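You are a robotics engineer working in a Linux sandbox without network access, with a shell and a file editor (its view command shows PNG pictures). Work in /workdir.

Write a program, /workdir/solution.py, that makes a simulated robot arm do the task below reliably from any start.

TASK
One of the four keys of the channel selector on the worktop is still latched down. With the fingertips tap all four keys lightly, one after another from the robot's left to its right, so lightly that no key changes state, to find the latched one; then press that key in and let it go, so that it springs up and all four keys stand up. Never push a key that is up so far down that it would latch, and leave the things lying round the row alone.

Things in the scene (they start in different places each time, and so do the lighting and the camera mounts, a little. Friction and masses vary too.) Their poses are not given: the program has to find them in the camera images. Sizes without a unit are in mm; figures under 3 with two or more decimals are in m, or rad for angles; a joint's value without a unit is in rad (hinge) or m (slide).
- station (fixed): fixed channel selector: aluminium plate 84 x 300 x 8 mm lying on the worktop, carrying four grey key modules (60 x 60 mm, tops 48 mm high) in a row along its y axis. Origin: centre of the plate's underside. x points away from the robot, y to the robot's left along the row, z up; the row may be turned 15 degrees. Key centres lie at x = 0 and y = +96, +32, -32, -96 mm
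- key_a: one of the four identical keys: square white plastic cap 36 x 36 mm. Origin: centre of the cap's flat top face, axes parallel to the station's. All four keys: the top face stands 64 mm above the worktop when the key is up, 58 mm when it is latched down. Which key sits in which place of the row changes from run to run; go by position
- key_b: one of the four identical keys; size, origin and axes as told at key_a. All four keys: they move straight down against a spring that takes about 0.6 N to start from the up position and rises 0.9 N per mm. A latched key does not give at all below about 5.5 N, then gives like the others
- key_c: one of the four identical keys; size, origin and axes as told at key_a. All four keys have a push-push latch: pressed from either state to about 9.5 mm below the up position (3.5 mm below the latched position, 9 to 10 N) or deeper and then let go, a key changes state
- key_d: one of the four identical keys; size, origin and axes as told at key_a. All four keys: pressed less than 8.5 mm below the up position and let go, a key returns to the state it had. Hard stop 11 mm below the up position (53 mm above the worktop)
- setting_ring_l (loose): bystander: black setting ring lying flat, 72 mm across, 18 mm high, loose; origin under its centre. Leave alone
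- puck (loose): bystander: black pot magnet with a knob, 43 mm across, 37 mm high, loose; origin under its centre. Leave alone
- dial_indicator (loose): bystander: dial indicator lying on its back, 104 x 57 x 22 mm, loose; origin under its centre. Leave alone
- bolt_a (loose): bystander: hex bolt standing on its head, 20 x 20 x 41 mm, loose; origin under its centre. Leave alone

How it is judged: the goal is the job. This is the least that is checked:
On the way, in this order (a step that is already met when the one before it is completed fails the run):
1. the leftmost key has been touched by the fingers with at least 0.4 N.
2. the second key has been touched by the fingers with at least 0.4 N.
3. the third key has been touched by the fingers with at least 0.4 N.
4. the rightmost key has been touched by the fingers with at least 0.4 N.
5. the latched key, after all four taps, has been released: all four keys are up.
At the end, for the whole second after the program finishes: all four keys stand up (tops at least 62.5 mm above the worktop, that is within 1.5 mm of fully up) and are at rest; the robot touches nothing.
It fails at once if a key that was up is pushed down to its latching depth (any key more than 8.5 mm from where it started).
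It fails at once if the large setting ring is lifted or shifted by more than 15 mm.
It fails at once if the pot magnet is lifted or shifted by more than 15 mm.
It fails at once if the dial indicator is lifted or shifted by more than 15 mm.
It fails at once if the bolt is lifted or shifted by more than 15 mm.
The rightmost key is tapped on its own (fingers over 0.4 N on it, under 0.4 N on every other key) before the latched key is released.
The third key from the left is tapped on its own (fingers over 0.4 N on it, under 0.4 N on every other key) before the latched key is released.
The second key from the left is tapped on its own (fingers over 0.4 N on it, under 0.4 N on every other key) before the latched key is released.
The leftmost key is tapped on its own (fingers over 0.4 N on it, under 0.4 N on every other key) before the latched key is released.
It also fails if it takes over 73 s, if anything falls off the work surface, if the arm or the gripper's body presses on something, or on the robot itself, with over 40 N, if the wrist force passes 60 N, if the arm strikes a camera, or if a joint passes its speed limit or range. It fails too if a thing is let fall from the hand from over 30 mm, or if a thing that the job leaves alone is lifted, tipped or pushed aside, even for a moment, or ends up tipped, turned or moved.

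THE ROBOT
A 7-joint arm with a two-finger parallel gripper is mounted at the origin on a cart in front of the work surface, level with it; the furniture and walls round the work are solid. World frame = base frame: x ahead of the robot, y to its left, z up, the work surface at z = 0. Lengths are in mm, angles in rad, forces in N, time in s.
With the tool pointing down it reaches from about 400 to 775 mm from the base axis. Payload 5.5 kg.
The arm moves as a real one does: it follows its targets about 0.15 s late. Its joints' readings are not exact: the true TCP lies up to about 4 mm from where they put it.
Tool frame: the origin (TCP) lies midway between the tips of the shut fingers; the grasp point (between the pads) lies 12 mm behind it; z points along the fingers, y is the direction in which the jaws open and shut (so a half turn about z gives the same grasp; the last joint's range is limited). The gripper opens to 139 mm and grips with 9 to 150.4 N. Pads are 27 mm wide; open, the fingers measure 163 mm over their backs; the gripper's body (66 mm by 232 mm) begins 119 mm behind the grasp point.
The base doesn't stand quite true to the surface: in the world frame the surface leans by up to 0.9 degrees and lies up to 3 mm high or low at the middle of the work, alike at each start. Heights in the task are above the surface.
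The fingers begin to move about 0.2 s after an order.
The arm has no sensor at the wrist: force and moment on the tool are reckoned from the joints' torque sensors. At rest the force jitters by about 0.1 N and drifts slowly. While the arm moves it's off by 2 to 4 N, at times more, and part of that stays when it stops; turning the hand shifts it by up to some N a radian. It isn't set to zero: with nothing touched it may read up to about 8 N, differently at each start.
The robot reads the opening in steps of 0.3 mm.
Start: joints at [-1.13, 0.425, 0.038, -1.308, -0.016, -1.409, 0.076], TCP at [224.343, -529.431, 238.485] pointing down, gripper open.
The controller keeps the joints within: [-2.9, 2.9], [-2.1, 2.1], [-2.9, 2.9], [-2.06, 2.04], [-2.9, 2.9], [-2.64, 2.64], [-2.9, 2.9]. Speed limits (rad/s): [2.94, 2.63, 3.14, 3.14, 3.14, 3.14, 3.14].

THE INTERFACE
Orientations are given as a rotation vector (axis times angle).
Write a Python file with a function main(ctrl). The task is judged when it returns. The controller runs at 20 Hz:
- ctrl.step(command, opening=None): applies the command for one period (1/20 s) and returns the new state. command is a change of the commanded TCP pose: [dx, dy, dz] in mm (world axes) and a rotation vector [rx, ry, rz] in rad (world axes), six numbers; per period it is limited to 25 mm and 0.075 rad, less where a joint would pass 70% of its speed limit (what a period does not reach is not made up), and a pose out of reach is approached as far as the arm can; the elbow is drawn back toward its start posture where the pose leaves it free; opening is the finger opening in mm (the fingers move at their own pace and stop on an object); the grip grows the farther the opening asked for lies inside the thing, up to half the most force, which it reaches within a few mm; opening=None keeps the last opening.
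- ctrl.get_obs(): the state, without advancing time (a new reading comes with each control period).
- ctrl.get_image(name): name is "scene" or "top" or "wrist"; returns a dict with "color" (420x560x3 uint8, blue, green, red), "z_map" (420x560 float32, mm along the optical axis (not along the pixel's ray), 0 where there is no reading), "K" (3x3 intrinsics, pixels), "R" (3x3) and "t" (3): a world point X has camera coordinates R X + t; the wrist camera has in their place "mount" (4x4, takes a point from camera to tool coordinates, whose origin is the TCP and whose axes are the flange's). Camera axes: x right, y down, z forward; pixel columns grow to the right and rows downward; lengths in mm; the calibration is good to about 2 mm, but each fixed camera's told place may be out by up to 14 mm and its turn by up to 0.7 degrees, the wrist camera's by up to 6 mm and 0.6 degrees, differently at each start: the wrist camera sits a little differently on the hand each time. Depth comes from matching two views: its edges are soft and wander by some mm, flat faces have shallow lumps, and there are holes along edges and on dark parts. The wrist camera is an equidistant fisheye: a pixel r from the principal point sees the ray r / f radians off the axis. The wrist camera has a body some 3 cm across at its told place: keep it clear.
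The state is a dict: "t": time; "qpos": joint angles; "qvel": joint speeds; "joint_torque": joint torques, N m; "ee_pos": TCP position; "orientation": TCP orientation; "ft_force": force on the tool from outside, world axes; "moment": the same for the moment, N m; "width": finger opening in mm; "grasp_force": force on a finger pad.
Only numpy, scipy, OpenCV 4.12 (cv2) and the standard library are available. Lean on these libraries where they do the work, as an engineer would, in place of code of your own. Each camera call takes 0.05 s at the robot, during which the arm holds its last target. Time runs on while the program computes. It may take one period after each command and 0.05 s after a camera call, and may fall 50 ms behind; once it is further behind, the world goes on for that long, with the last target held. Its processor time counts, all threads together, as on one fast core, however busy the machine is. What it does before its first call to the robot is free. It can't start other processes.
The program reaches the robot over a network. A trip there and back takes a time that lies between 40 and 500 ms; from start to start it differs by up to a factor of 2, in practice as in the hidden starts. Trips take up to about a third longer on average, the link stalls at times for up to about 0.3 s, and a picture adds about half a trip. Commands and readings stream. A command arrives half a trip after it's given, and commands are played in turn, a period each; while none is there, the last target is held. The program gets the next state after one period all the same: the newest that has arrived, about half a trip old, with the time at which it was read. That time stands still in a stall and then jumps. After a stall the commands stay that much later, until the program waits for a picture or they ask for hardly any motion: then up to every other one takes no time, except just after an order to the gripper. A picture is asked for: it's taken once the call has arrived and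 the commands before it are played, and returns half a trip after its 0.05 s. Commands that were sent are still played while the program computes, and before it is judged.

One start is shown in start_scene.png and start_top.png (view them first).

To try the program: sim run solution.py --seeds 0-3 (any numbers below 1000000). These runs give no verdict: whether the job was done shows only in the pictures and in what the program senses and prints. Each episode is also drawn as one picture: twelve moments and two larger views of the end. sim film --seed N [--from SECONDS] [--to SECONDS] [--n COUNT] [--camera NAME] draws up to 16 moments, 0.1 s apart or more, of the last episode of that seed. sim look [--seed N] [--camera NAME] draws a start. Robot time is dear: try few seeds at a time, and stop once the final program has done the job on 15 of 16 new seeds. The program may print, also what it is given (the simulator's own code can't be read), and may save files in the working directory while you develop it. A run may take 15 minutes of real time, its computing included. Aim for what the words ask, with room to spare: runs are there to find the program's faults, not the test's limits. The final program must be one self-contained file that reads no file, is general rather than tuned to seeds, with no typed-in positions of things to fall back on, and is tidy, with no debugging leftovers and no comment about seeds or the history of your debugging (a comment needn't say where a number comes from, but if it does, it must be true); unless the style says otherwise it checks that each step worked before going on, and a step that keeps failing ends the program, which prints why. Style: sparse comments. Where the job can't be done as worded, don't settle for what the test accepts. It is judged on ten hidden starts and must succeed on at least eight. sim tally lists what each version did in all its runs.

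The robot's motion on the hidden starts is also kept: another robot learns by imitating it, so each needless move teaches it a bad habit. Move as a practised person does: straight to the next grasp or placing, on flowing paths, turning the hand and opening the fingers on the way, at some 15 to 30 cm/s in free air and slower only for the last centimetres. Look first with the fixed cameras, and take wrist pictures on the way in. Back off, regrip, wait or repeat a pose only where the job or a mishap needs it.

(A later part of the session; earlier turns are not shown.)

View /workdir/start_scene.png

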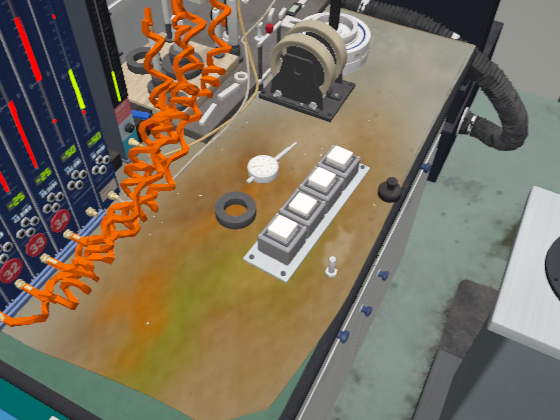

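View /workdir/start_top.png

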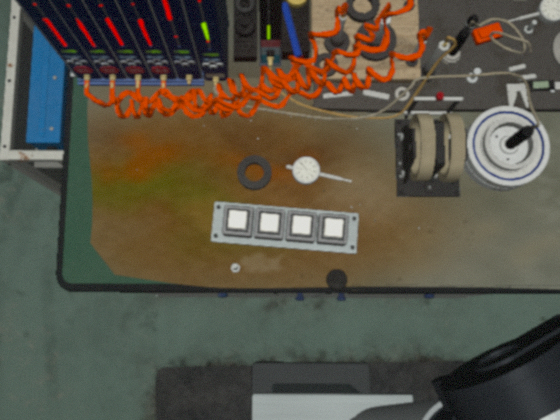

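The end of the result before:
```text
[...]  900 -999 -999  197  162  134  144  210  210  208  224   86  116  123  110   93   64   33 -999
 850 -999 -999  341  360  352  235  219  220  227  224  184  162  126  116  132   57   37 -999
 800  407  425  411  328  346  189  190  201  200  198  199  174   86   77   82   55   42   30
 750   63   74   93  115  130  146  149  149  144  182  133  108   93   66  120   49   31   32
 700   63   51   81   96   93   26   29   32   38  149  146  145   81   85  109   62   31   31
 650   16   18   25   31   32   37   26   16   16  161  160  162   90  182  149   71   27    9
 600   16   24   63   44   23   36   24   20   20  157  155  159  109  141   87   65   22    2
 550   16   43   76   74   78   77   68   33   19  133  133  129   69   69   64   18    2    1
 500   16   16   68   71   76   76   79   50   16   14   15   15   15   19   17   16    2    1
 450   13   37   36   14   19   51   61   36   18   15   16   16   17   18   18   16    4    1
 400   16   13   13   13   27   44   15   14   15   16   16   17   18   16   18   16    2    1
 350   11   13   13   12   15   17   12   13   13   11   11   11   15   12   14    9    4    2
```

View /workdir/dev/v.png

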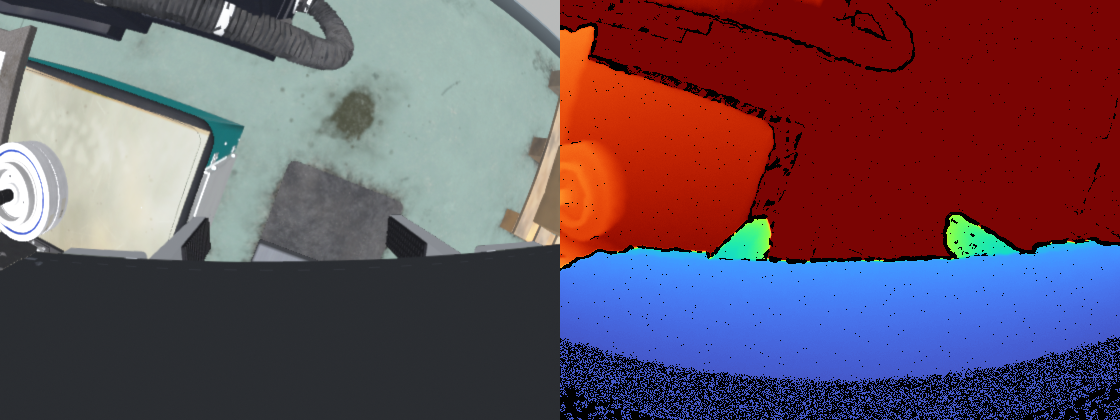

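```bash
cd /workdir; cat > dev/exp1.py <<'E'
import numpy as np, cv2, pickle, time
from scipy.spatial.transform import Rotation as Rot
OFF=np.array([96.,32,-32,-96])
def find_row(im):
    res=3.;xs=np.arange(300,800,res);ys=np.arange(-400,450,res)
    X,Y=np.meshgrid(xs,ys,indexing='ij')
    P=np.dstack([X,Y,np.full_like(X,62)])@im['R'].T+im['t'];p=P@im['K'].T
    g=cv2.remap(im['color'].min(2),(p[...,0]/p[...,2]).astype('f4'),(p[...,1]/p[...,2]).astype('f4'),1).astype('f4')
    best=(-1,)
    a,b=np.meshgrid(np.arange(-22,23)*res,np.arange(-45,46)*res,indexing='ij')
    for yaw in np.radians(np.arange(-20,21,2.5)):
        u=a*np.cos(yaw)+b*np.sin(yaw);v=-a*np.sin(yaw)+b*np.cos(yaw)
        d=np.maximum(abs(u),abs(v[...,None]-OFF).min(2))
        cap=d<18;rim=(d>20)&(d<30)
        T=(cap/cap.sum()-rim/rim.sum()).astype('f4')
        s=cv2.filter2D(g,-1,T);i,j=np.unravel_index(s.argmax(),s.shape)
        if s[i,j]>best[0]:best=(s[i,j],xs[i],ys[j],yaw)
    return best
def main(ctrl):
    log=[];ims=[]
    o=ctrl.get_obs();pos=o['ee_pos'].copy();rot=Rot.from_rotvec(o['orientation'])
    def step(p,r=None):
        nonlocal pos,rot
        r=rot if r is None else r
        o=ctrl.step(np.r_[p-pos,(r*rot.inv()).as_rotvec()],0);pos=p.copy();rot=r
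        log.append((pos.copy(),o));return o
    def move(p,T,r=None,via=None):
        p0=pos.copy();r0=rot;n=int(T*20);dr=np.zeros(3) if r is None else (r*r0.inv()).as_rotvec()
        via=(p0+p)/2 if via is None else via
        for i in range(1,n+1):
            s=i/n;s=s**3*(10-15*s+6*s*s)
            step((1-s)**2*p0+2*s*(1-s)*via+s*s*p,Rot.from_rotvec(dr*s)*r0)
    def hold(n):
        for i in range(n):step(pos)
    def pic():
        im=ctrl.get_image('wrist');o=ctrl.get_obs();ims.append((im,o,len(log)));return im,o
    sc,x,y,yaw=find_row(ctrl.get_image('top'));print(sc,x,y,np.degrees(yaw))
    ex=np.array([np.cos(yaw),np.sin(yaw),0]);ey=np.array([-ex[1],ex[0],0])
    keys=np.array([x,y,64])+OFF[:,None]*ey
    R=Rot.from_euler('z',yaw)*Rot.from_euler('x',np.pi)
    move(keys[1]-45*ex+[0,0,70],4,R,np.array([480,-250,240.]))
    pic();hold(10);im,o=pic()
    T=Rot.from_rotvec(o['orientation']).as_matrix();M=im['mount'];K=im['K']
    v,u=np.mgrid[:420,:560];a=(u-K[0,2])/K[0,0];b=(v-K[1,2])/K[1,1];th=np.hypot(a,b)+1e-9
    z=im['z_map'];P=np.dstack([a*np.tan(th)/th*z,b*np.tan(th)/th*z,z])
    W=(P@M[:3,:3].T+M[:3,3])@T.T+o['ee_pos']
    g=im['color'].min(2)
    for k in range(4):
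        for it in range(4):
            m=(z>0)&(np.hypot(*(W[...,:2]-keys[k,:2]).transpose(2,0,1))<28)&(W[...,2]>45)&(W[...,2]<80)
            m&=g>np.percentile(g[m],90)*.85
            keys[k]=np.r_[W[m].mean(0)[:2],np.median(W[m][:,2])]
    print(keys)
    for k,v in zip(range(4),[3,5,8,5]):
        move(keys[k]+[0,0,12],1.2,via=np.r_[keys[k,:2],pos[2]])
        hold(10)
        if k==0:pic()
        for i in range(int(15/v*20)):
            o=step(pos-[0,0,v/20])
        hold(20)
        move(keys[k]+[0,0,20],.8)
    hold(10);pic()
    pickle.dump((log,ims,keys),open('/workdir/dev/e_%d.pkl'%int(time.time()*1000%1e8),'wb'))
E
sim run dev/exp1.py --seeds 0-1; ls dev; python3 -c "import matplotlib"
```

```text
seed 0: ran (35.03 s, 0.12 s of it while the program computed)
  peaks (forces smoothed over 0.04 s; joint_speed as a share of its limit): {'wrist_N': 6.52, 'joint_speed': 0.19}
  printed:
    82.94594 528.0 98.0 -14.999999999999998
    [[545.07563307 192.76566836  70.59309359]
     [531.04782103 130.8255807   64.06756731]
     [516.90161406  69.14600004  69.75349657]
     [502.58492862   7.26131763  69.30500334]]
seed 1: ran (35.18 s, 0.1 s of it while the program computed)
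  peaks (forces smoothed over 0.04 s; joint_speed as a share of its limit): {'wrist_N': 6.68, 'joint_speed': 0.22}
  printed:
    67.77056 504.0 209.0 12.5
    [[492.05066328 291.7779792   68.745791  ]
     [507.42771978 230.16406671  63.19508126]
     [522.57138928 168.59490485  69.47585501]
     [537.72696725 106.82115795  69.98746788]]
seed 0 drawn, picture: /workdir/pics/film_5_0.png
seed 1 drawn, picture: /workdir/pics/film_5_1.png
2 run
e_14940519.pkl
e_14940741.pkl
exp1.py
g_14836706.pkl
g_14836932.pkl
g_14837129.pkl
grab.py
h.py
v.png
v.py
Traceback (most recent call last):
  File "<string>", line 1, in <module>
    import matplotlib
ModuleNotFoundError: No module named 'matplotlib'
```

```bash
cd /workdir; cat > dev/pl.py <<'E'
import numpy as np,cv2
def plot(t,series,lo,hi,W=1800,H=260,title='',grid=1):
    im=np.full((H,W,3),255,'u1');t=np.array(t)
    fx=lambda x:((x-t[0])/(t[-1]-t[0])*(W-1));fy=lambda y:(H-1-(y-lo)/(hi-lo)*(H-1))
    for s in range(int(t[0])+1,int(t[-1])+1):
        cv2.line(im,(int(fx(s)),0),(int(fx(s)),H),(225,)*3);cv2.putText(im,str(s),(int(fx(s)),H-3),0,.35,(0,0,0))
    for y in np.arange(np.ceil(lo/grid)*grid,hi,grid):
        cv2.line(im,(0,int(fy(y))),(W,int(fy(y))),(225,)*3);cv2.putText(im,'%g'%y,(0,int(fy(y))),0,.35,(0,0,0))
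    for s,c in zip(series,[(0,0,255),(0,160,0),(255,0,0),(0,0,0),(200,0,200),(0,180,220),(150,150,0)]):
        cv2.polylines(im,[np.c_[fx(t),np.clip(fy(np.array(s)),-5,H+5)].astype('i4')],False,c,1,cv2.LINE_AA)
    cv2.putText(im,title,(40,14),0,.5,(0,0,0));im[-1]=0
    return im
E
cat > dev/p1.py <<'E'
import pickle,glob,sys;from pl import *
out=[];pics=[]
for f in sorted(glob.glob('dev/e_*.pkl')):
    log,ims,keys=pickle.load(open(f,'rb'));print(keys)
    t=[o['t'] for p,o in log];F=np.array([o['ft_force'] for p,o in log]);P=np.array([o['ee_pos'] for p,o in log]);C=np.array([p for p,o in log])
    out+=[plot(t,[C[:,2],P[:,2]],55,95,title='z',grid=5),plot(t,(F-F[0]).T,-5,9,H=360,title='F')]
    r=[]
    for im,o,n in ims:
        print(o['t'],o['ee_pos'],log[n-1][0],log[n-1][1]['t'])
    for im,o,n in (ims[1],ims[2]):
        z=im['z_map'];h=cv2.applyColorMap(np.clip((z-200)*1.5,0,255).astype('u1'),cv2.COLORMAP_TURBO);h[z==0]=0
        r+=[im['color'][:300],h[:300]]
    pics+=[np.hstack(r[:2]),np.hstack(r[2:])]
cv2.imwrite('dev/v.png',np.vstack(out));cv2.imwrite('dev/w.png',np.vstack(pics))
E
python3 dev/p1.py
```

View /workdir/dev/v.png

View /workdir/dev/w.png

View /workdir/pics/film_5_0.png

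```text
[[545.07563307 192.76566836  70.59309359]
 [531.04782103 130.8255807   64.06756731]
 [516.90161406  69.14600004  69.75349657]
 [502.58492862   7.26131763  69.30500334]]
4.6 [492.95347671 139.72151722 134.3973843 ] [492.81554726 140.55648347 134.        ] 4.2417
5.45 [493.14376796 140.43365608 134.17464107] [492.81554726 140.55648347 134.        ] 5.1
7.6167 [545.17879532 192.39186778  82.83477254] [545.07563307 192.76566836  82.59309359] 7.2583
33.625 [502.55559295   6.94426415  89.44350507] [502.58492862   7.26131763  89.30500334] 33.2583
[[492.05066328 291.7779792   68.745791  ]
 [507.42771978 230.16406671  63.19508126]
 [522.57138928 168.59490485  69.47585501]
 [537.72696725 106.82115795  69.98746788]]
4.6417 [453.37887515 229.63608604 134.46086657] [453.14061203 230.5016896  134.        ] 4.25
5.5333 [453.37196314 230.52126036 134.16042535] [453.14061203 230.5016896  134.        ] 5.1583
7.725 [492.16425247 291.48377914  80.98527634] [492.05066328 291.7779792   80.745791  ] 7.3167
33.75 [537.70519444 106.44223727  90.14128425] [537.72696725 106.82115795  89.98746788] 33.3667
```

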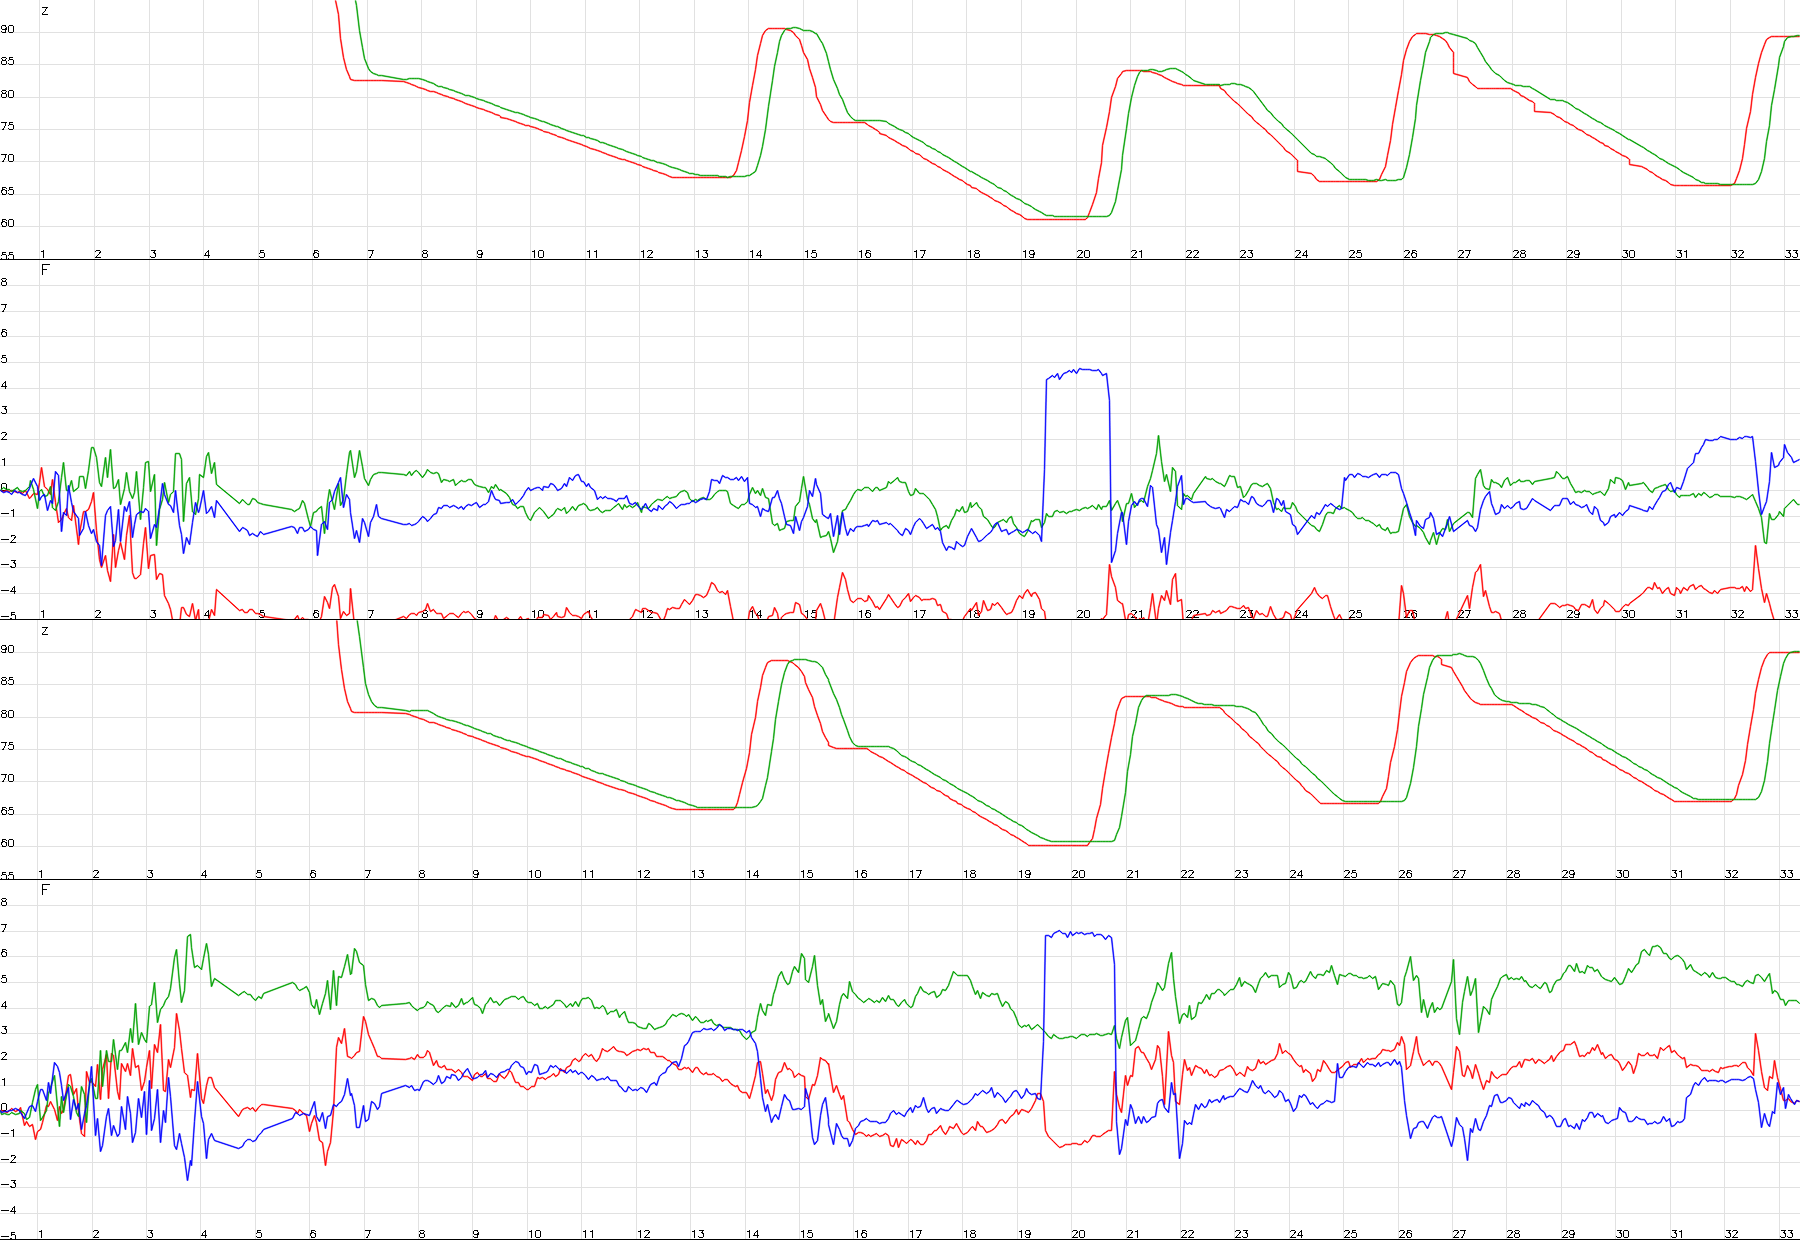

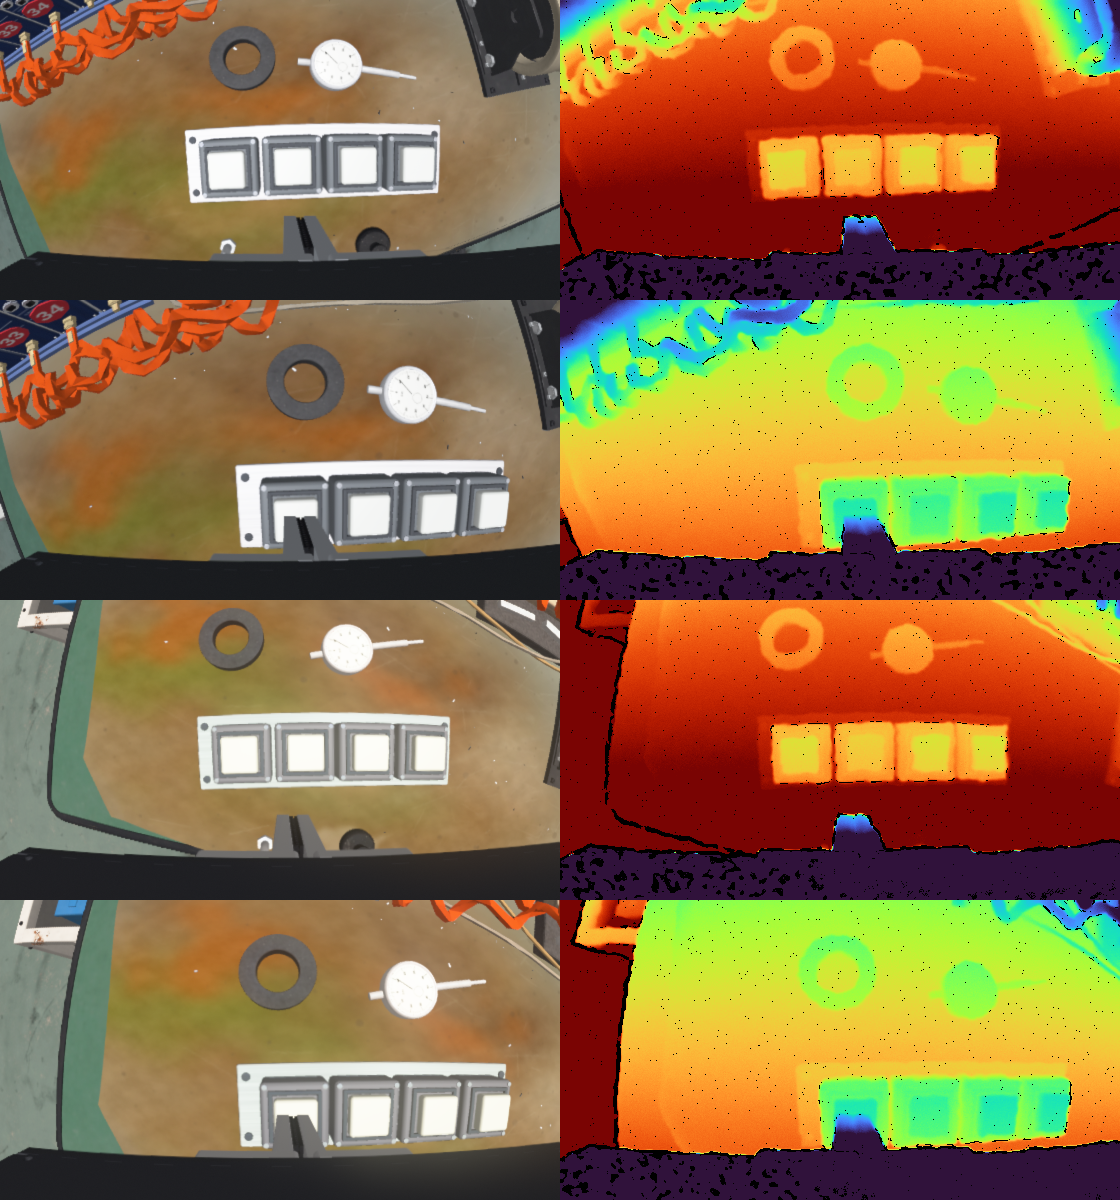

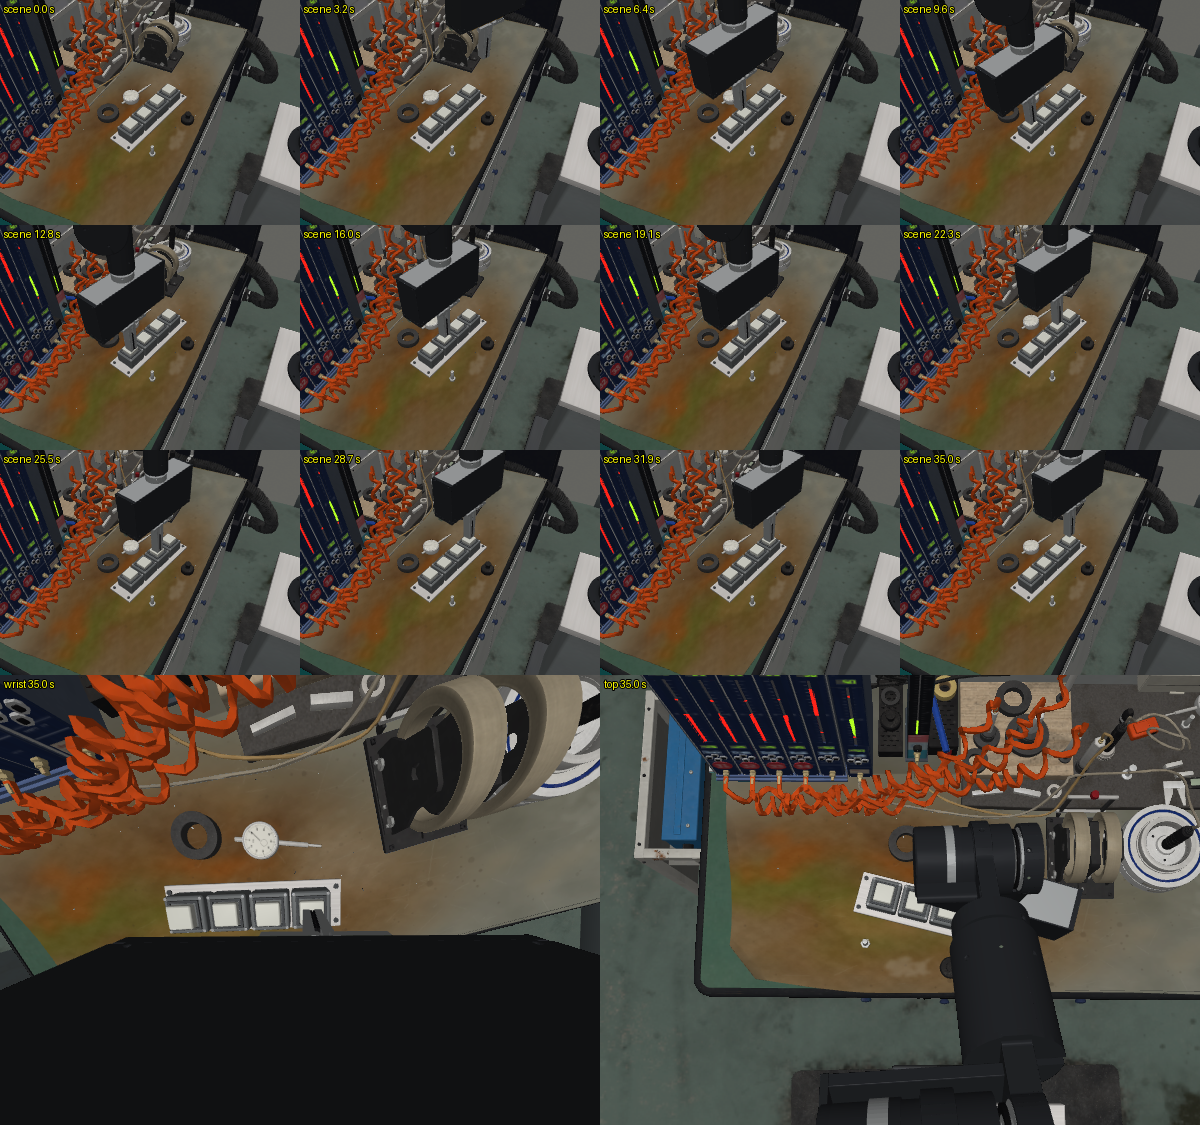

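```bash
cd /workdir; cat > dev/p2.py <<'E'
import pickle,glob,sys;from pl import *
np.set_printoptions(precision=2,suppress=True,linewidth=160)
def cloud(im):
    M=im['mount'];K=im['K']
    v,u=np.mgrid[:420,:560];a=(u-K[0,2])/K[0,0];b=(v-K[1,2])/K[1,1];th=np.hypot(a,b)+1e-9
    z=im['z_map'];P=np.dstack([a*np.tan(th)/th*z,b*np.tan(th)/th*z,z])
    return P@M[:3,:3].T+M[:3,3]
L=[pickle.load(open(f,'rb'))['wrist'] for f in sorted(glob.glob('dev/g_*.pkl'))]
for f in sorted(glob.glob('dev/e_*.pkl')):
    log,ims,keys=pickle.load(open(f,'rb'));L+=[i[0] for i in ims[:2]]
    F=np.array([np.r_[o['ft_force'],o['moment']] for p,o in log]);t=np.array([o['t'] for p,o in log]);J=np.array([o['joint_torque'] for p,o in log])
    m=((t>8)&(t<12))|((t>16.5)&(t<19.2))|((t>23)&(t<24.6))|((t>28)&(t<30.5))
    D=(F[6:]-F[:-6])[m[6:]&m[:-6]];print(D.std(0));print(np.corrcoef(D.T))
    D=(J[6:]-J[:-6])[m[6:]&m[:-6]];print(D.std(0))
    print(log[300][1]['qpos'],log[300][1]['width'])
out=[]
for im in L:
    P=cloud(im);z=im['z_map']
    print([P[r:r+10,200:360][z[r:r+10,200:360]>0].mean(0) for r in (275,300,330,360)])
    m=(z>0)&(P[...,2]<15)&(P[...,2]>-140)
    c=np.full((480,900,3),255,'u1')
    for p in P[m]:
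        cv2.circle(c,(int(100+p[0]*3),int(420+p[2]*3)),0,(0,0,0));cv2.circle(c,(int(580+p[1]*3),int(420+p[2]*3)),0,(0,0,0))
    cv2.line(c,(0,420),(900,420),(0,0,255));cv2.line(c,(100,0),(100,480),(0,0,255));cv2.line(c,(580,0),(580,480),(0,0,255))
    out.append(c)
cv2.imwrite('dev/v.png',np.vstack([np.hstack([out[0],out[1]]),np.hstack([out[3],out[4]]),np.hstack([out[5],out[6]])]))
cv2.imwrite('dev/w.png',np.vstack([cv2.resize(i['color'][200:270,240:360],None,fx=6,fy=6,interpolation=0) for i in (L[3],L[5])]))
E
python3 dev/p2.py
```

View /workdir/dev/v.png

View /workdir/dev/w.png

```text
[0.35 0.39 0.39 0.07 0.06 0.02]
[[ 1.    0.04  0.24  0.11 -0.96 -0.7 ]
 [ 0.04  1.   -0.03  0.95 -0.02  0.53]
 [ 0.24 -0.03  1.    0.18 -0.38 -0.25]
 [ 0.11  0.95  0.18  1.   -0.12  0.47]
 [-0.96 -0.02 -0.38 -0.12  1.    0.75]
 [-0.7   0.53 -0.25  0.47  0.75  1.  ]]
[0.29 1.59 0.53 0.27 0.27 0.14 0.07]
[ 0.33  0.51 -0.04 -1.64  0.02 -0.99  0.55] 0.57
[0.34 0.38 0.27 0.01 0.02 0.03]
[[ 1.   -0.   -0.17 -0.02 -0.17  0.08]
 [-0.    1.    0.01  0.8  -0.01  0.96]
 [-0.17  0.01  1.   -0.19 -0.84 -0.04]
 [-0.02  0.8  -0.19  1.    0.21  0.82]
 [-0.17 -0.01 -0.84  0.21  1.    0.  ]
 [ 0.08  0.96 -0.04  0.82  0.    1.  ]]
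[1.05 3.05 0.27 0.16 0.13 0.18 0.07]
[ 0.51  0.53 -0.03 -1.61  0.02 -1.01  0.26] 0.57
[array([  29.18,  -13.89, -156.19]), array([  29.1 ,  -13.98, -170.54]), array([  29.1 ,  -14.06, -183.56]), array([  29.21,  -14.07, -193.66])]
[array([  27.83,  -13.88, -153.38]), array([  27.81,  -13.93, -168.31]), array([  27.84,  -13.99, -181.77]), array([  27.86,  -14.03, -192.09])]
[array([  30.16,  -13.95, -158.24]), array([  30.15,  -13.98, -172.36]), array([  30.21,  -14.05, -185.11]), array([  30.26,  -14.09, -194.89])]
[array([  29.15,  -13.53, -156.14]), array([  29.12,  -14.63, -170.57]), array([  29.15,  -13.59, -183.61]), array([  29.23,  -14.52, -193.67])]
[array([  29.23,  -14.9 , -156.43]), array([  29.16,  -13.17, -170.79]), array([  29.12,  -13.27, -183.52]), array([  29.26,  -13.12, -193.73])]
[array([  30.11,  -13.68, -158.14]), array([  30.19,  -13.55, -172.4 ]), array([  30.19,  -14.05, -185.06]), array([  30.27,  -13.57, -194.93])]
[array([  30.14,  -12.42, -158.21]), array([  30.2 ,  -13.79, -172.41]), array([  30.21,  -13.02, -185.16]), array([  30.27,  -13.87, -194.87])]
```

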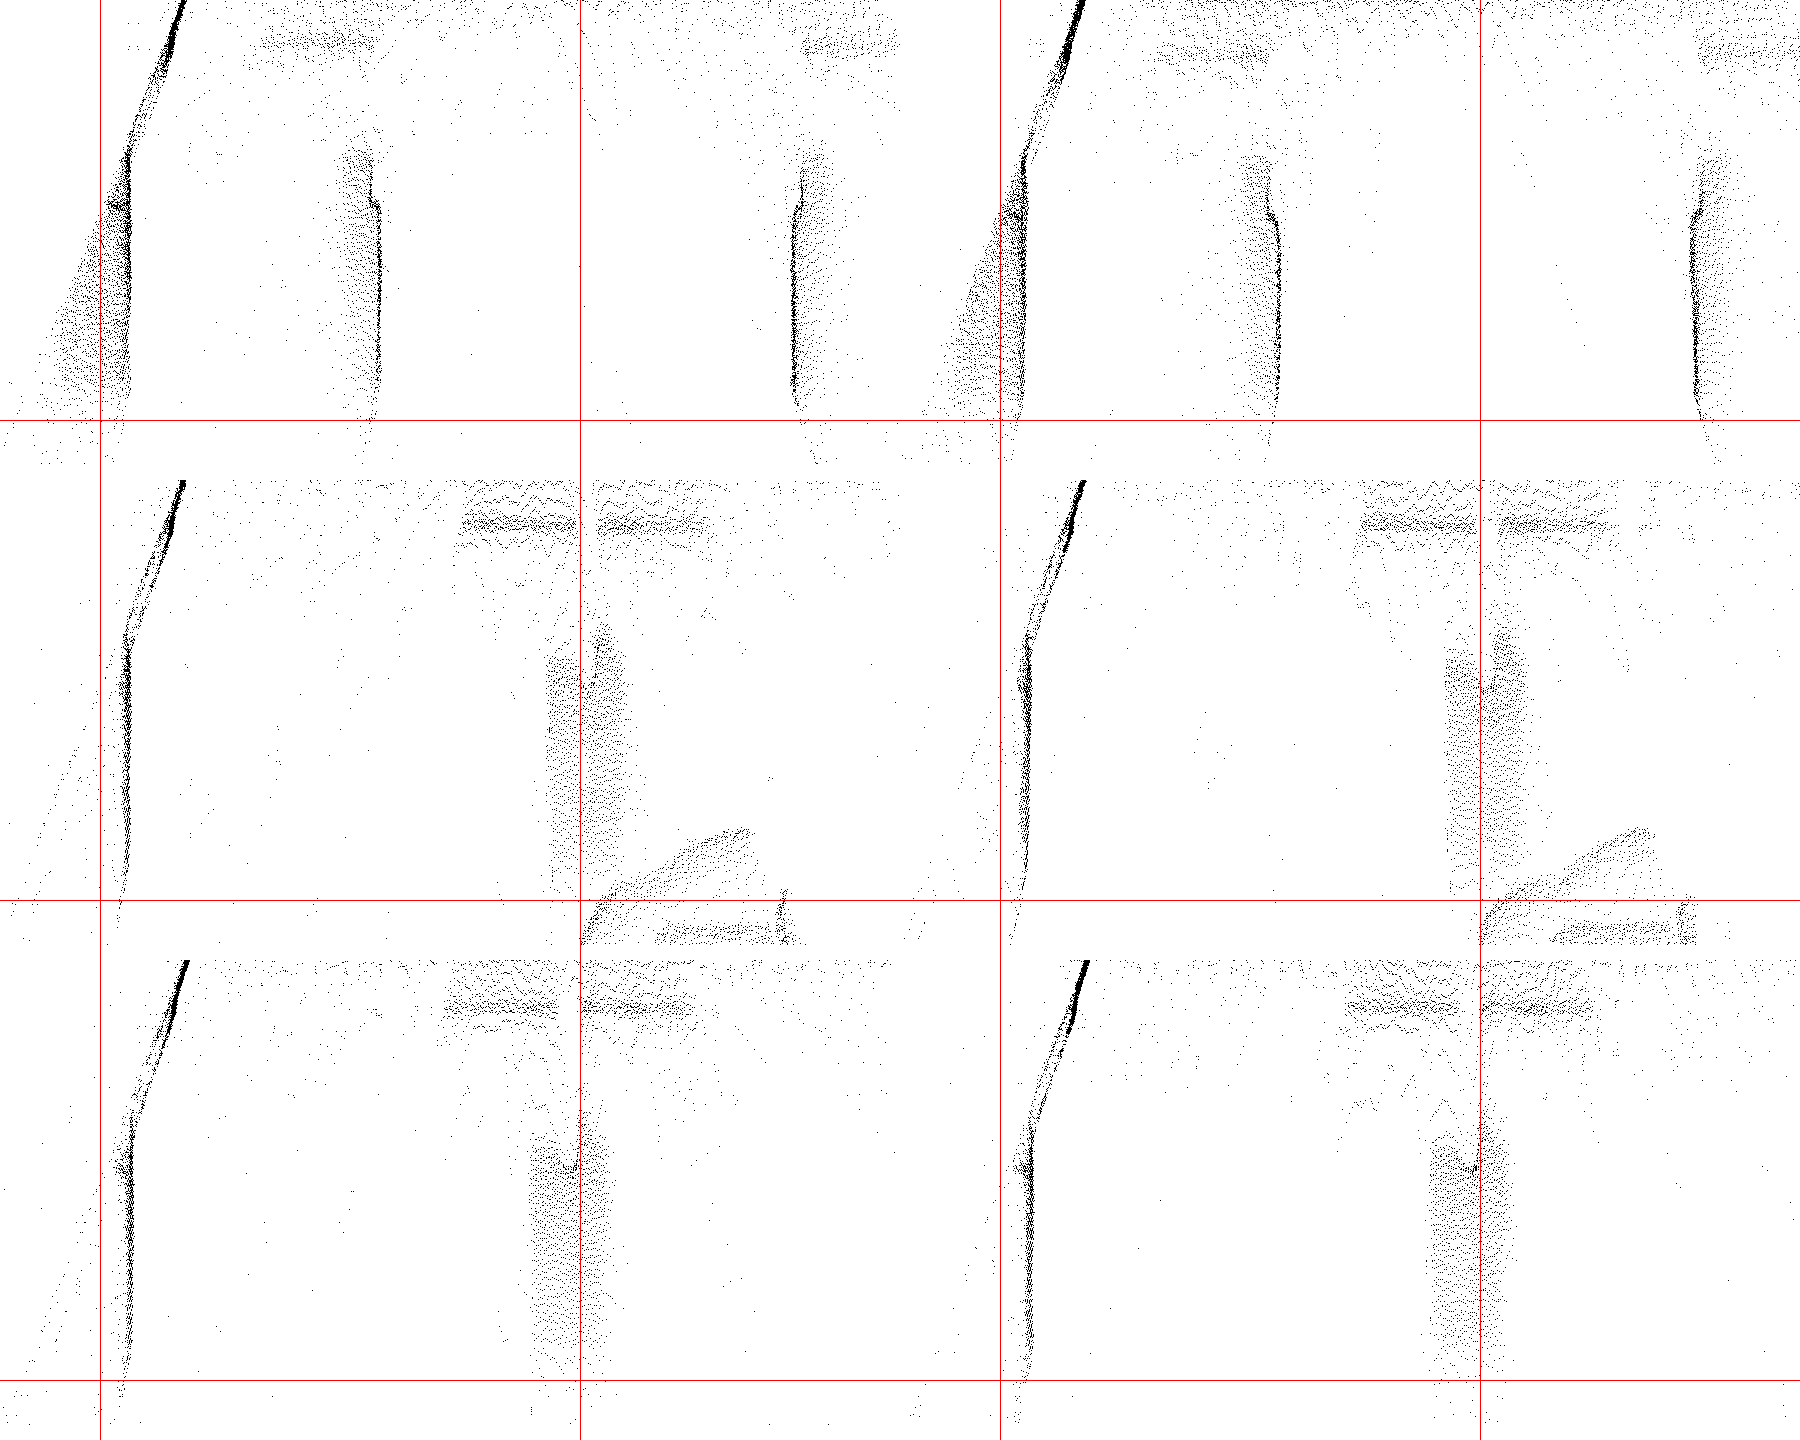

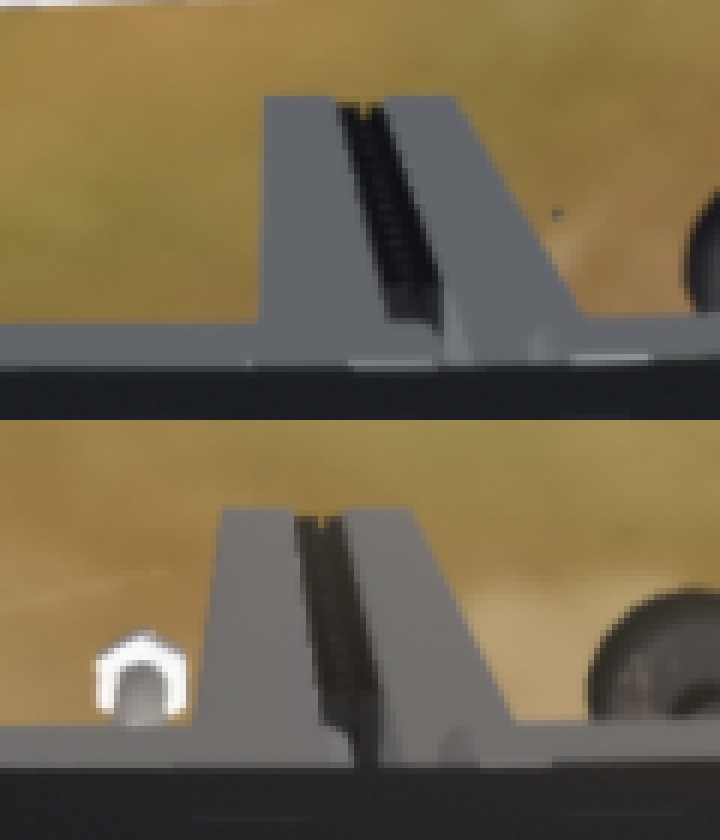

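```bash
cd /workdir; cat > solution.py <<'E'
"""Tap the four selector keys from left to right, then release the latched one."""
import cv2
import numpy as np
from scipy.spatial.transform import Rotation

DT = 0.05
UP = np.array([0.0, 0.0, 1.0])

KEY_OFFSETS = np.array([96.0, 32.0, -32.0, -96.0])
KEY_TOP = 64.0
LATCH_DROP = 6.0
SPRING_RATE = 0.9
UP_PRELOAD = 0.6
LATCHED_PRELOAD = 5.5
PAD_HALF_WIDTH = 13.5

TRAVEL_SPEED = 280.0
TOUCH_SPEED = 10.0
CREEP_SPEED = 4.0
ACCEL = 500.0
SLOW_ZONE = 6.0

TOUCH_FORCE = 2.5
CRASH_FORCE = 25.0
TAP_DEPTH = 3.0
MAX_LEAD = 1.5          # bounds how far a creeping finger overruns a touch, whatever the link's delay
CAMERA_DOUBT = 7.0      # height error of the wrist camera, until a key has been touched
PRESS_DEPTH = 4.3       # between the latch (3.5) and the hard stop (5.0)
PRESS_TRIES = 3


class Failure(Exception):
    pass


def row_axes(yaw):
    c, s = np.cos(yaw), np.sin(yaw)
    return np.array([c, s, 0.0]), np.array([-s, c, 0.0])


class View:
    """A picture whose camera pose is known in the world frame."""

    def __init__(self, image, state=None):
        self.white = image["color"].min(axis=2).astype(np.float32)
        self.K = image["K"]
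        self.fisheye = "mount" in image
        depth = image["z_map"]
        v, u = np.nonzero(depth)
        rays = (np.column_stack([u, v]) - self.K[:2, 2]) / self.K[0, 0]
        if self.fisheye:
            angle = np.linalg.norm(rays, axis=1, keepdims=True) + 1e-9
            rays *= np.tan(angle) / angle
        local = np.column_stack([rays, np.ones(len(u))]) * depth[v, u, None]
        if self.fisheye:
            turn, place = image["mount"][:3, :3], image["mount"][:3, 3]
            place = place + finger_correction(local @ turn.T + place)
            tool = Rotation.from_rotvec(state["orientation"]).as_matrix()
            self.R = (tool @ turn).T
            self.t = -self.R @ (tool @ place + state["ee_pos"])
        else:
            self.R, self.t = image["R"], image["t"]
        self.points = (local - self.t) @ self.R
        self.point_white = self.white[v, u]

    def plan(self, xs, ys):
        """The picture as seen from straight above, true at the height of the caps."""
        x, y = np.meshgrid(xs, ys, indexing="ij")
        local = np.dstack([x, y, np.full_like(x, KEY_TOP)]) @ self.R.T + self.t
        rays = local[..., :2] / local[..., 2:]
        if self.fisheye:
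            radius = np.linalg.norm(rays, axis=2, keepdims=True) + 1e-9
            rays *= np.arctan(radius) / radius
        pixels = (rays * self.K[0, 0] + self.K[:2, 2]).astype(np.float32)
        return cv2.remap(self.white, pixels, None, cv2.INTER_LINEAR)


def finger_correction(points):
    """Sideways shift of the wrist camera that puts the shut fingers where they belong."""
    x, y, z = points.T
    fingers = (abs(x) < 30) & (abs(y) < 30) & (z > -60) & (z < -15)
    if fingers.sum() < 100:
        return np.zeros(3)
    shift = [PAD_HALF_WIDTH - np.median(x[fingers]), -np.percentile(y[fingers], [5, 95]).mean(), 0]
    return np.clip(shift, -8, 8)


def find_row(view, low, high, yaws, cell=3.0):
    """Centres and yaw of four white squares in grey frames, searched between two corners."""
    xs, ys = np.arange(low[0], high[0], cell), np.arange(low[1], high[1], cell)
    plan = view.plan(xs, ys)
    a, b = np.mgrid[-13:14, -13:14] * cell
    best = (-np.inf, None, None)
    for yaw in yaws:
        ahead, left = row_axes(yaw)
        size = np.maximum(abs(a * ahead[0] + b * ahead[1]), abs(a * left[0] + b * left[1]))
        cap, frame = size < 17, (size > 20) & (size < 30)
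        contrast = cv2.filter2D(plan, -1, (cap / cap.sum() - frame / frame.sum()).astype(np.float32))
        shifts = [np.array([[1, 0, -d * left[1] / cell], [0, 1, -d * left[0] / cell]]) for d in KEY_OFFSETS]
        weakest = np.min([cv2.warpAffine(contrast, m, plan.shape[::-1]) for m in shifts], axis=0)
        i, j = np.unravel_index(weakest.argmax(), weakest.shape)
        if weakest[i, j] > best[0]:
            best = (weakest[i, j], [xs[i], ys[j], KEY_TOP] + KEY_OFFSETS[:, None] * left, yaw)
    return best[1:] if best[0] > 20 else None


def locate_roughly(ctrl):
    for name in ("top", "scene", "top"):
        view = View(ctrl.get_image(name))
        row = find_row(view, (330, -450), (780, 480), np.radians(np.arange(-20, 21, 2.5)))
        if row is None:
            continue
        caps = [view.points[np.linalg.norm(view.points[:, :2] - key[:2], axis=1) < 14, 2] for key in row[0]]
        if all(len(z) and abs(np.median(z) - KEY_TOP) < 35 for z in caps):
            return row
    raise Failure("the fixed cameras do not show the row of keys")


def measure_caps(view, rough, yaw):
    """Centres of the four cap tops in a wrist view, or None."""
    low, high = rough.min(axis=0) - 80, rough.max(axis=0) + 80
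    row = find_row(view, low, high, yaw + np.radians([-2, 0, 2]))
    if row is None:
        return None
    keys = row[0]
    near = np.all((view.points[:, :2] > low[:2]) & (view.points[:, :2] < high[:2]), axis=1)
    near &= abs(view.points[:, 2] - KEY_TOP) < 25
    points, white = view.points[near], view.point_white[near]
    for key in keys:
        for _ in range(3):
            distance = np.linalg.norm(points[:, :2] - key[:2], axis=1)
            middle = distance < 11
            if middle.sum() < 40:
                return None
            key[2] = np.median(points[middle, 2])
            cap = (distance < 27) & (white > 0.88 * np.median(white[middle])) & (points[:, 2] > key[2] - 6)
            key[:2] = points[cap, :2].mean(axis=0)
    pitches = np.linalg.norm(np.diff(keys[:, :2], axis=0), axis=1)
    return keys if np.all(abs(pitches + np.diff(KEY_OFFSETS)) < 5) else None


def low_keys(keys):
    """Which caps look latched: the pattern of drops that leaves the tops on a nearly level line."""
    def misfit(pattern):
        tops = keys[:, 2] + LATCH_DROP * pattern
        slope = np.clip(np.polyfit(KEY_OFFSETS, tops, 1)[0], -0.025, 0.025)
        return np.std(tops - slope * KEY_OFFSETS)

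    pattern = min(np.vstack([np.zeros(4), np.eye(4)]), key=misfit)
    return pattern > 0 if misfit(pattern) < 1.0 else None


def bezier(*controls):
    s = np.linspace(0, 1, 120)[:, None]
    while len(controls) > 1:
        controls = [(1 - s) * a + s * b for a, b in zip(controls, controls[1:])]
    return controls[0]


def schedule(*legs):
    """One target per period along joined (path, top speed) legs, from rest to rest."""
    path = np.vstack([legs[0][0][:1]] + [points[1:] for points, _ in legs])
    speed = np.concatenate([[0.0]] + [np.full(len(points) - 1, top) for points, top in legs])
    steps = np.diff(path, axis=0)
    lengths = np.linalg.norm(steps, axis=1) + 1e-9
    bend = np.linalg.norm(np.diff(steps / lengths[:, None], axis=0), axis=1) / lengths[1:]
    speed[1:-1] = np.minimum(speed[1:-1], np.sqrt(ACCEL / (bend + 1e-9)))
    speed[-1] = 0.0
    along = np.concatenate([[0.0], np.cumsum(lengths)])
    gain = 2 * ACCEL * along
    rising = np.minimum.accumulate(speed ** 2 - gain) + gain
    falling = np.minimum.accumulate((speed ** 2 + gain)[::-1])[::-1] - gain
    speed = np.sqrt(np.maximum(np.minimum(rising, falling), 0))
    times = np.concatenate([[0.0], np.cumsum(2 * lengths / (speed[1:] + speed[:-1]))])
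    ticks = np.linspace(0, times[-1], int(np.ceil(times[-1] / DT)) + 1)[1:]
    return np.column_stack([np.interp(ticks, times, axis) for axis in path.T])


class Arm:
    def __init__(self, ctrl):
        self.ctrl = ctrl
        self.state = ctrl.get_obs()
        self.target = np.array(self.state["ee_pos"])
        self.attitude = Rotation.from_rotvec(self.state["orientation"])
        self.idle_force = np.array(self.state["ft_force"])

    @property
    def height(self):
        return self.state["ee_pos"][2]

    def step(self, target, turn=(0, 0, 0), guarded=True):
        self.state = self.ctrl.step(np.concatenate([target - self.target, turn]), opening=0)
        self.target = np.array(target)
        if guarded and np.linalg.norm(self.state["ft_force"] - self.idle_force) > CRASH_FORCE:
            raise Failure("the hand met something unexpected")

    def follow(self, targets, attitude=None):
        turn = np.zeros(3)
        if attitude is not None:
            turn, self.attitude = (attitude * self.attitude.inv()).as_rotvec(), attitude
        s = np.linspace(0, 1, len(targets) + 1)
        for target, share in zip(targets, np.diff(s * s * (3 - 2 * s))):
            self.step(target, share * turn)

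    def hop(self, goal):
        """Legs that lift off a key and arch over to come straight down on goal."""
        clear = self.target + 4 * UP
        crest = max(clear[2], goal[2]) + 16
        arch = bezier(clear, [*clear[:2], crest], [*goal[:2], crest], goal)
        return [(bezier(self.target, clear), TRAVEL_SPEED), (arch, TRAVEL_SPEED)]

    def swoop(self, goal):
        """A leg from a viewpoint that comes straight down on goal."""
        return [(bezier(self.target, goal + 30 * UP, goal + 20 * UP, goal), TRAVEL_SPEED)]

    def back_off(self):
        for target in schedule((bezier(self.target, self.target + 40 * UP), TRAVEL_SPEED)):
            self.step(target, guarded=False)


class Touch:
    """Upward force against height, recorded while the fingers come down on one key."""

    def __init__(self, key):
        self.key = key
        self.time = None
        self.heights, self.forces = np.empty(0), np.empty(0)

    def felt(self, state):
        position = state["ee_pos"]
        if state["t"] == self.time or np.linalg.norm(position[:2] - self.key[:2]) > 4:
            return False
        self.time = state["t"]
        if len(self.heights) and position[2] > self.heights[-1] + 0.3:
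            self.heights, self.forces = np.empty(0), np.empty(0)
        self.heights = np.append(self.heights, position[2])
        self.forces = np.append(self.forces, state["ft_force"][2])
        # The reading wanders as the arm moves, so its zero is taken from just above.
        above = self.heights - position[2]
        free = self.forces[above > 3.5]
        recent = max(3, np.count_nonzero((above > 3.5) & (above < 7.5)))
        if len(free) < 3 or position[2] > self.key[2]:
            return False
        return self.forces[-2:].min() - np.median(free[-recent:]) > TOUCH_FORCE

    def fit(self):
        """Height of the key's top and whether it is latched, from the better-fitting spring law."""
        near = self.heights < self.heights[-1] + 6
        heights, forces = self.heights[near], self.forces[near]
        tops = heights[-1] + np.arange(0, 5, 0.05)
        depth = tops[:, None] - heights
        fits = []
        for latched, preload in ((False, UP_PRELOAD), (True, LATCHED_PRELOAD)):
            law = preload * np.clip(depth / 0.1, 0, 1) + SPRING_RATE * np.maximum(depth, 0)
            misfit = np.var(forces - law, axis=1)
            fits.append((misfit.min(), tops[misfit.argmin()], latched))
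        return min(fits)[1:]


def tap(arm, approach, key, looks_latched, doubt):
    """Touch a key whose height is known to within doubt; return its top and whether it is latched."""
    start = key + (SLOW_ZONE + doubt / 2) * UP
    safe = key + (doubt - (1.0 if looks_latched else TAP_DEPTH + doubt / 4)) * UP
    touch = Touch(key + (doubt + 1) * UP)
    for target in schedule(*approach(start), (bezier(start, safe), TOUCH_SPEED)):
        arm.step(target)
        if touch.felt(arm.state):
            return touch.fit()
    deadline = arm.state["t"] + 15
    while arm.height > key[2] - doubt - 4.5 and arm.state["t"] < deadline:
        arm.step(arm.target - np.clip(arm.target[2] - arm.height + MAX_LEAD, 0, CREEP_SPEED * DT) * UP)
        if touch.felt(arm.state):
            return touch.fit()
    raise Failure("no key was felt where the camera saw one")


def tap_row(arm, keys, looks_latched):
    """Tap left to right; return the index of the key that feels latched, and its top."""
    found = []
    approach, offset, doubt = arm.swoop, 0.0, CAMERA_DOUBT
    for index, key in enumerate(keys):
        top, latched = tap(arm, approach, key + offset * UP, looks_latched[index], doubt)
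        print(f"key {index + 1}: top at {top:.1f} mm, {'latched' if latched else 'up'}")
        if index and abs(top - key[2] - offset) > 3:
            raise Failure(f"key {index + 1} was not felt at the height the last tap led to expect")
        if latched:
            found.append((index, np.array([*key[:2], top])))
        approach, offset, doubt = arm.hop, top - key[2], 1.0
    if len(found) != 1:
        raise Failure(f"{len(found)} keys feel latched")
    return found[0]


def press(arm, approach, top, depth):
    start, bottom = top + 3 * UP, top - depth * UP
    arm.follow(schedule(*approach(start), (bezier(start, bottom), 1.5 * TOUCH_SPEED)))
    deadline = arm.state["t"] + 1.5
    while np.linalg.norm(arm.state["ee_pos"] - bottom) > 0.8 and arm.state["t"] < deadline:
        arm.step(bottom)


def inspect(arm, rough, yaw):
    """Cap centres and which of them stand low, from the wrist camera."""
    for _ in range(3):
        image = arm.ctrl.get_image("wrist")
        keys = measure_caps(View(image, arm.ctrl.get_obs()), rough, yaw)
        low = None if keys is None else low_keys(keys)
        if low is not None:
            return keys, low
    raise Failure("the wrist camera does not show the four caps clearly")


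def do_job(arm):
    rough, yaw = locate_roughly(arm.ctrl)
    ahead, left = row_axes(yaw)
    stand_off = 65 * UP - 40 * ahead

    # The path bows out round the base and stays high until it is over the row.
    viewpoint = rough[0] - 40 * left + stand_off
    bow = np.array([viewpoint[0], (arm.target[1] + viewpoint[1]) / 2, arm.target[2]])
    attitude = Rotation.from_euler("xz", [np.pi, yaw])
    arm.follow(schedule((bezier(arm.target, bow, viewpoint), TRAVEL_SPEED)), attitude)
    if arm.state["width"] > 5:
        raise Failure("the fingers did not shut")
    keys, low = inspect(arm, rough, yaw)

    index, top = tap_row(arm, keys, low)

    def lift(goal):
        return [(bezier(arm.target, goal), TRAVEL_SPEED)]

    approach = arm.hop
    for attempt in range(PRESS_TRIES):
        press(arm, approach, top, PRESS_DEPTH + 0.3 * attempt)
        clear = top + (LATCH_DROP + 2) * UP
        arm.follow(schedule((bezier(arm.target, clear), 60.0),
                            (bezier(clear, clear + 30 * UP, top + stand_off), TRAVEL_SPEED)))
        _, low = inspect(arm, keys, yaw)
        if not low.any():
            print(f"key {index + 1} released; all four keys stand up")
            return
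        if not low[index]:
            raise Failure(f"key {low.argmax() + 1} stands low although it felt up")
        approach = arm.swoop
    raise Failure(f"key {index + 1} stays latched after {PRESS_TRIES} presses")


def main(ctrl):
    arm = Arm(ctrl)
    try:
        do_job(arm)
    except Failure as reason:
        print(f"stopped: {reason}")
        if arm.target[2] < KEY_TOP + 30:
            arm.back_off()
E
python3 - <<'E'
s=open('/workdir/solution.py').read()
s=s.replace('''    def lift(goal):
        return [(bezier(arm.target, goal), TRAVEL_SPEED)]

''','')
s=s.replace('''        clear = self.target + 4 * UP
        crest =''','''        clear = self.target + 4 * UP
        crest =''')
s=s.replace('''        crest = max(clear[2], goal[2]) + 16
''','''        crest = max(clear[2], goal[2]) + min(16, 4 + np.linalg.norm(goal - clear) / 4)
''')
open('/workdir/solution.py','w').write(s)
E
cat > dev/tail.py <<'E'

_main=main
def main(ctrl):
    import pickle,time
    class C:
        log=[];ims=[];pos=None
        def get_obs(s):
            o=ctrl.get_obs()
            if s.pos is None:s.pos=np.array(o['ee_pos'])
            return o
        def step(s,c,opening=None):
            o=ctrl.step(c,opening);s.pos=s.pos+c[:3];s.log.append((s.pos,o));return o
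        def get_image(s,n):
            im=ctrl.get_image(n);s.ims.append((n,im,ctrl.get_obs()));return im
    c=C()
    global inspect
    _i=inspect
    def inspect(*a):
        r=_i(*a);print('seen',r[0].round(1).tolist(),r[1]);return r
    try:_main(c)
    finally:
        inspect=_i
        f='/workdir/dev/r_%d.pkl'%int(time.time()*1000%1e9);print(f)
        pickle.dump((c.log,c.ims),open(f,'wb'))
E
cat > dev/off.py <<'E'
import sys,pickle,glob,time;sys.path.insert(0,'/workdir')
from solution import *
np.set_printoptions(precision=1,suppress=True)
for f in sorted(glob.glob('dev/g_*.pkl')):
    d=pickle.load(open(f,'rb'))
    for n in('top','scene'):
        class C:get_image=lambda s,_:d[n]
        t=time.process_time();r=locate_roughly(C());print(n,r[0].mean(0),np.degrees(r[1]),time.process_time()-t)
for f in sorted(glob.glob('dev/e_*.pkl')):
    log,ims,keys=pickle.load(open(f,'rb'));d=keys[0]-keys[3];yaw=np.arctan2(-d[0],d[1])
    for im,o,n in ims[:2]:
        t=time.process_time();k=measure_caps(View(im,o),keys+[15,20,0],yaw);print(k.tolist() and k.ravel(),low_keys(k),time.process_time()-t)
E
python3 dev/off.py
```

```text
top [528.  99.  64.] -14.999999999999998 0.4711678020000001
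scene [513.  96.  64.] -14.999999999999998 0.453403684
top [507. 105.  64.] -12.5 0.45651231700000006
scene [489. 129.  64.] -12.5 0.44953096299999995
top [504. 210.  64.] 12.5 0.45009552300000033
scene [525. 204.  64.] 12.5 0.45093892800000024
[549.7 194.6  70.7 535.7 132.8  64.2 521.6  71.3  69.8 507.5   9.5  69.4] [False  True False False] 0.2111707749999998
[550.  193.6  70.8 535.8 131.8  64.3 521.8  70.   70.1 507.7   8.4  69.6] [False  True False False] 0.25508014300000026
[495.9 289.8  69.  511.4 228.   63.4 526.4 166.4  69.6 541.8 105.2  70. ] [False  True False False] 0.25420189599999965
[496.3 288.6  69.1 511.9 227.1  63.5 526.7 165.8  69.7 541.7 104.2  70.2] [False  True False False] 0.2421949450000005
```

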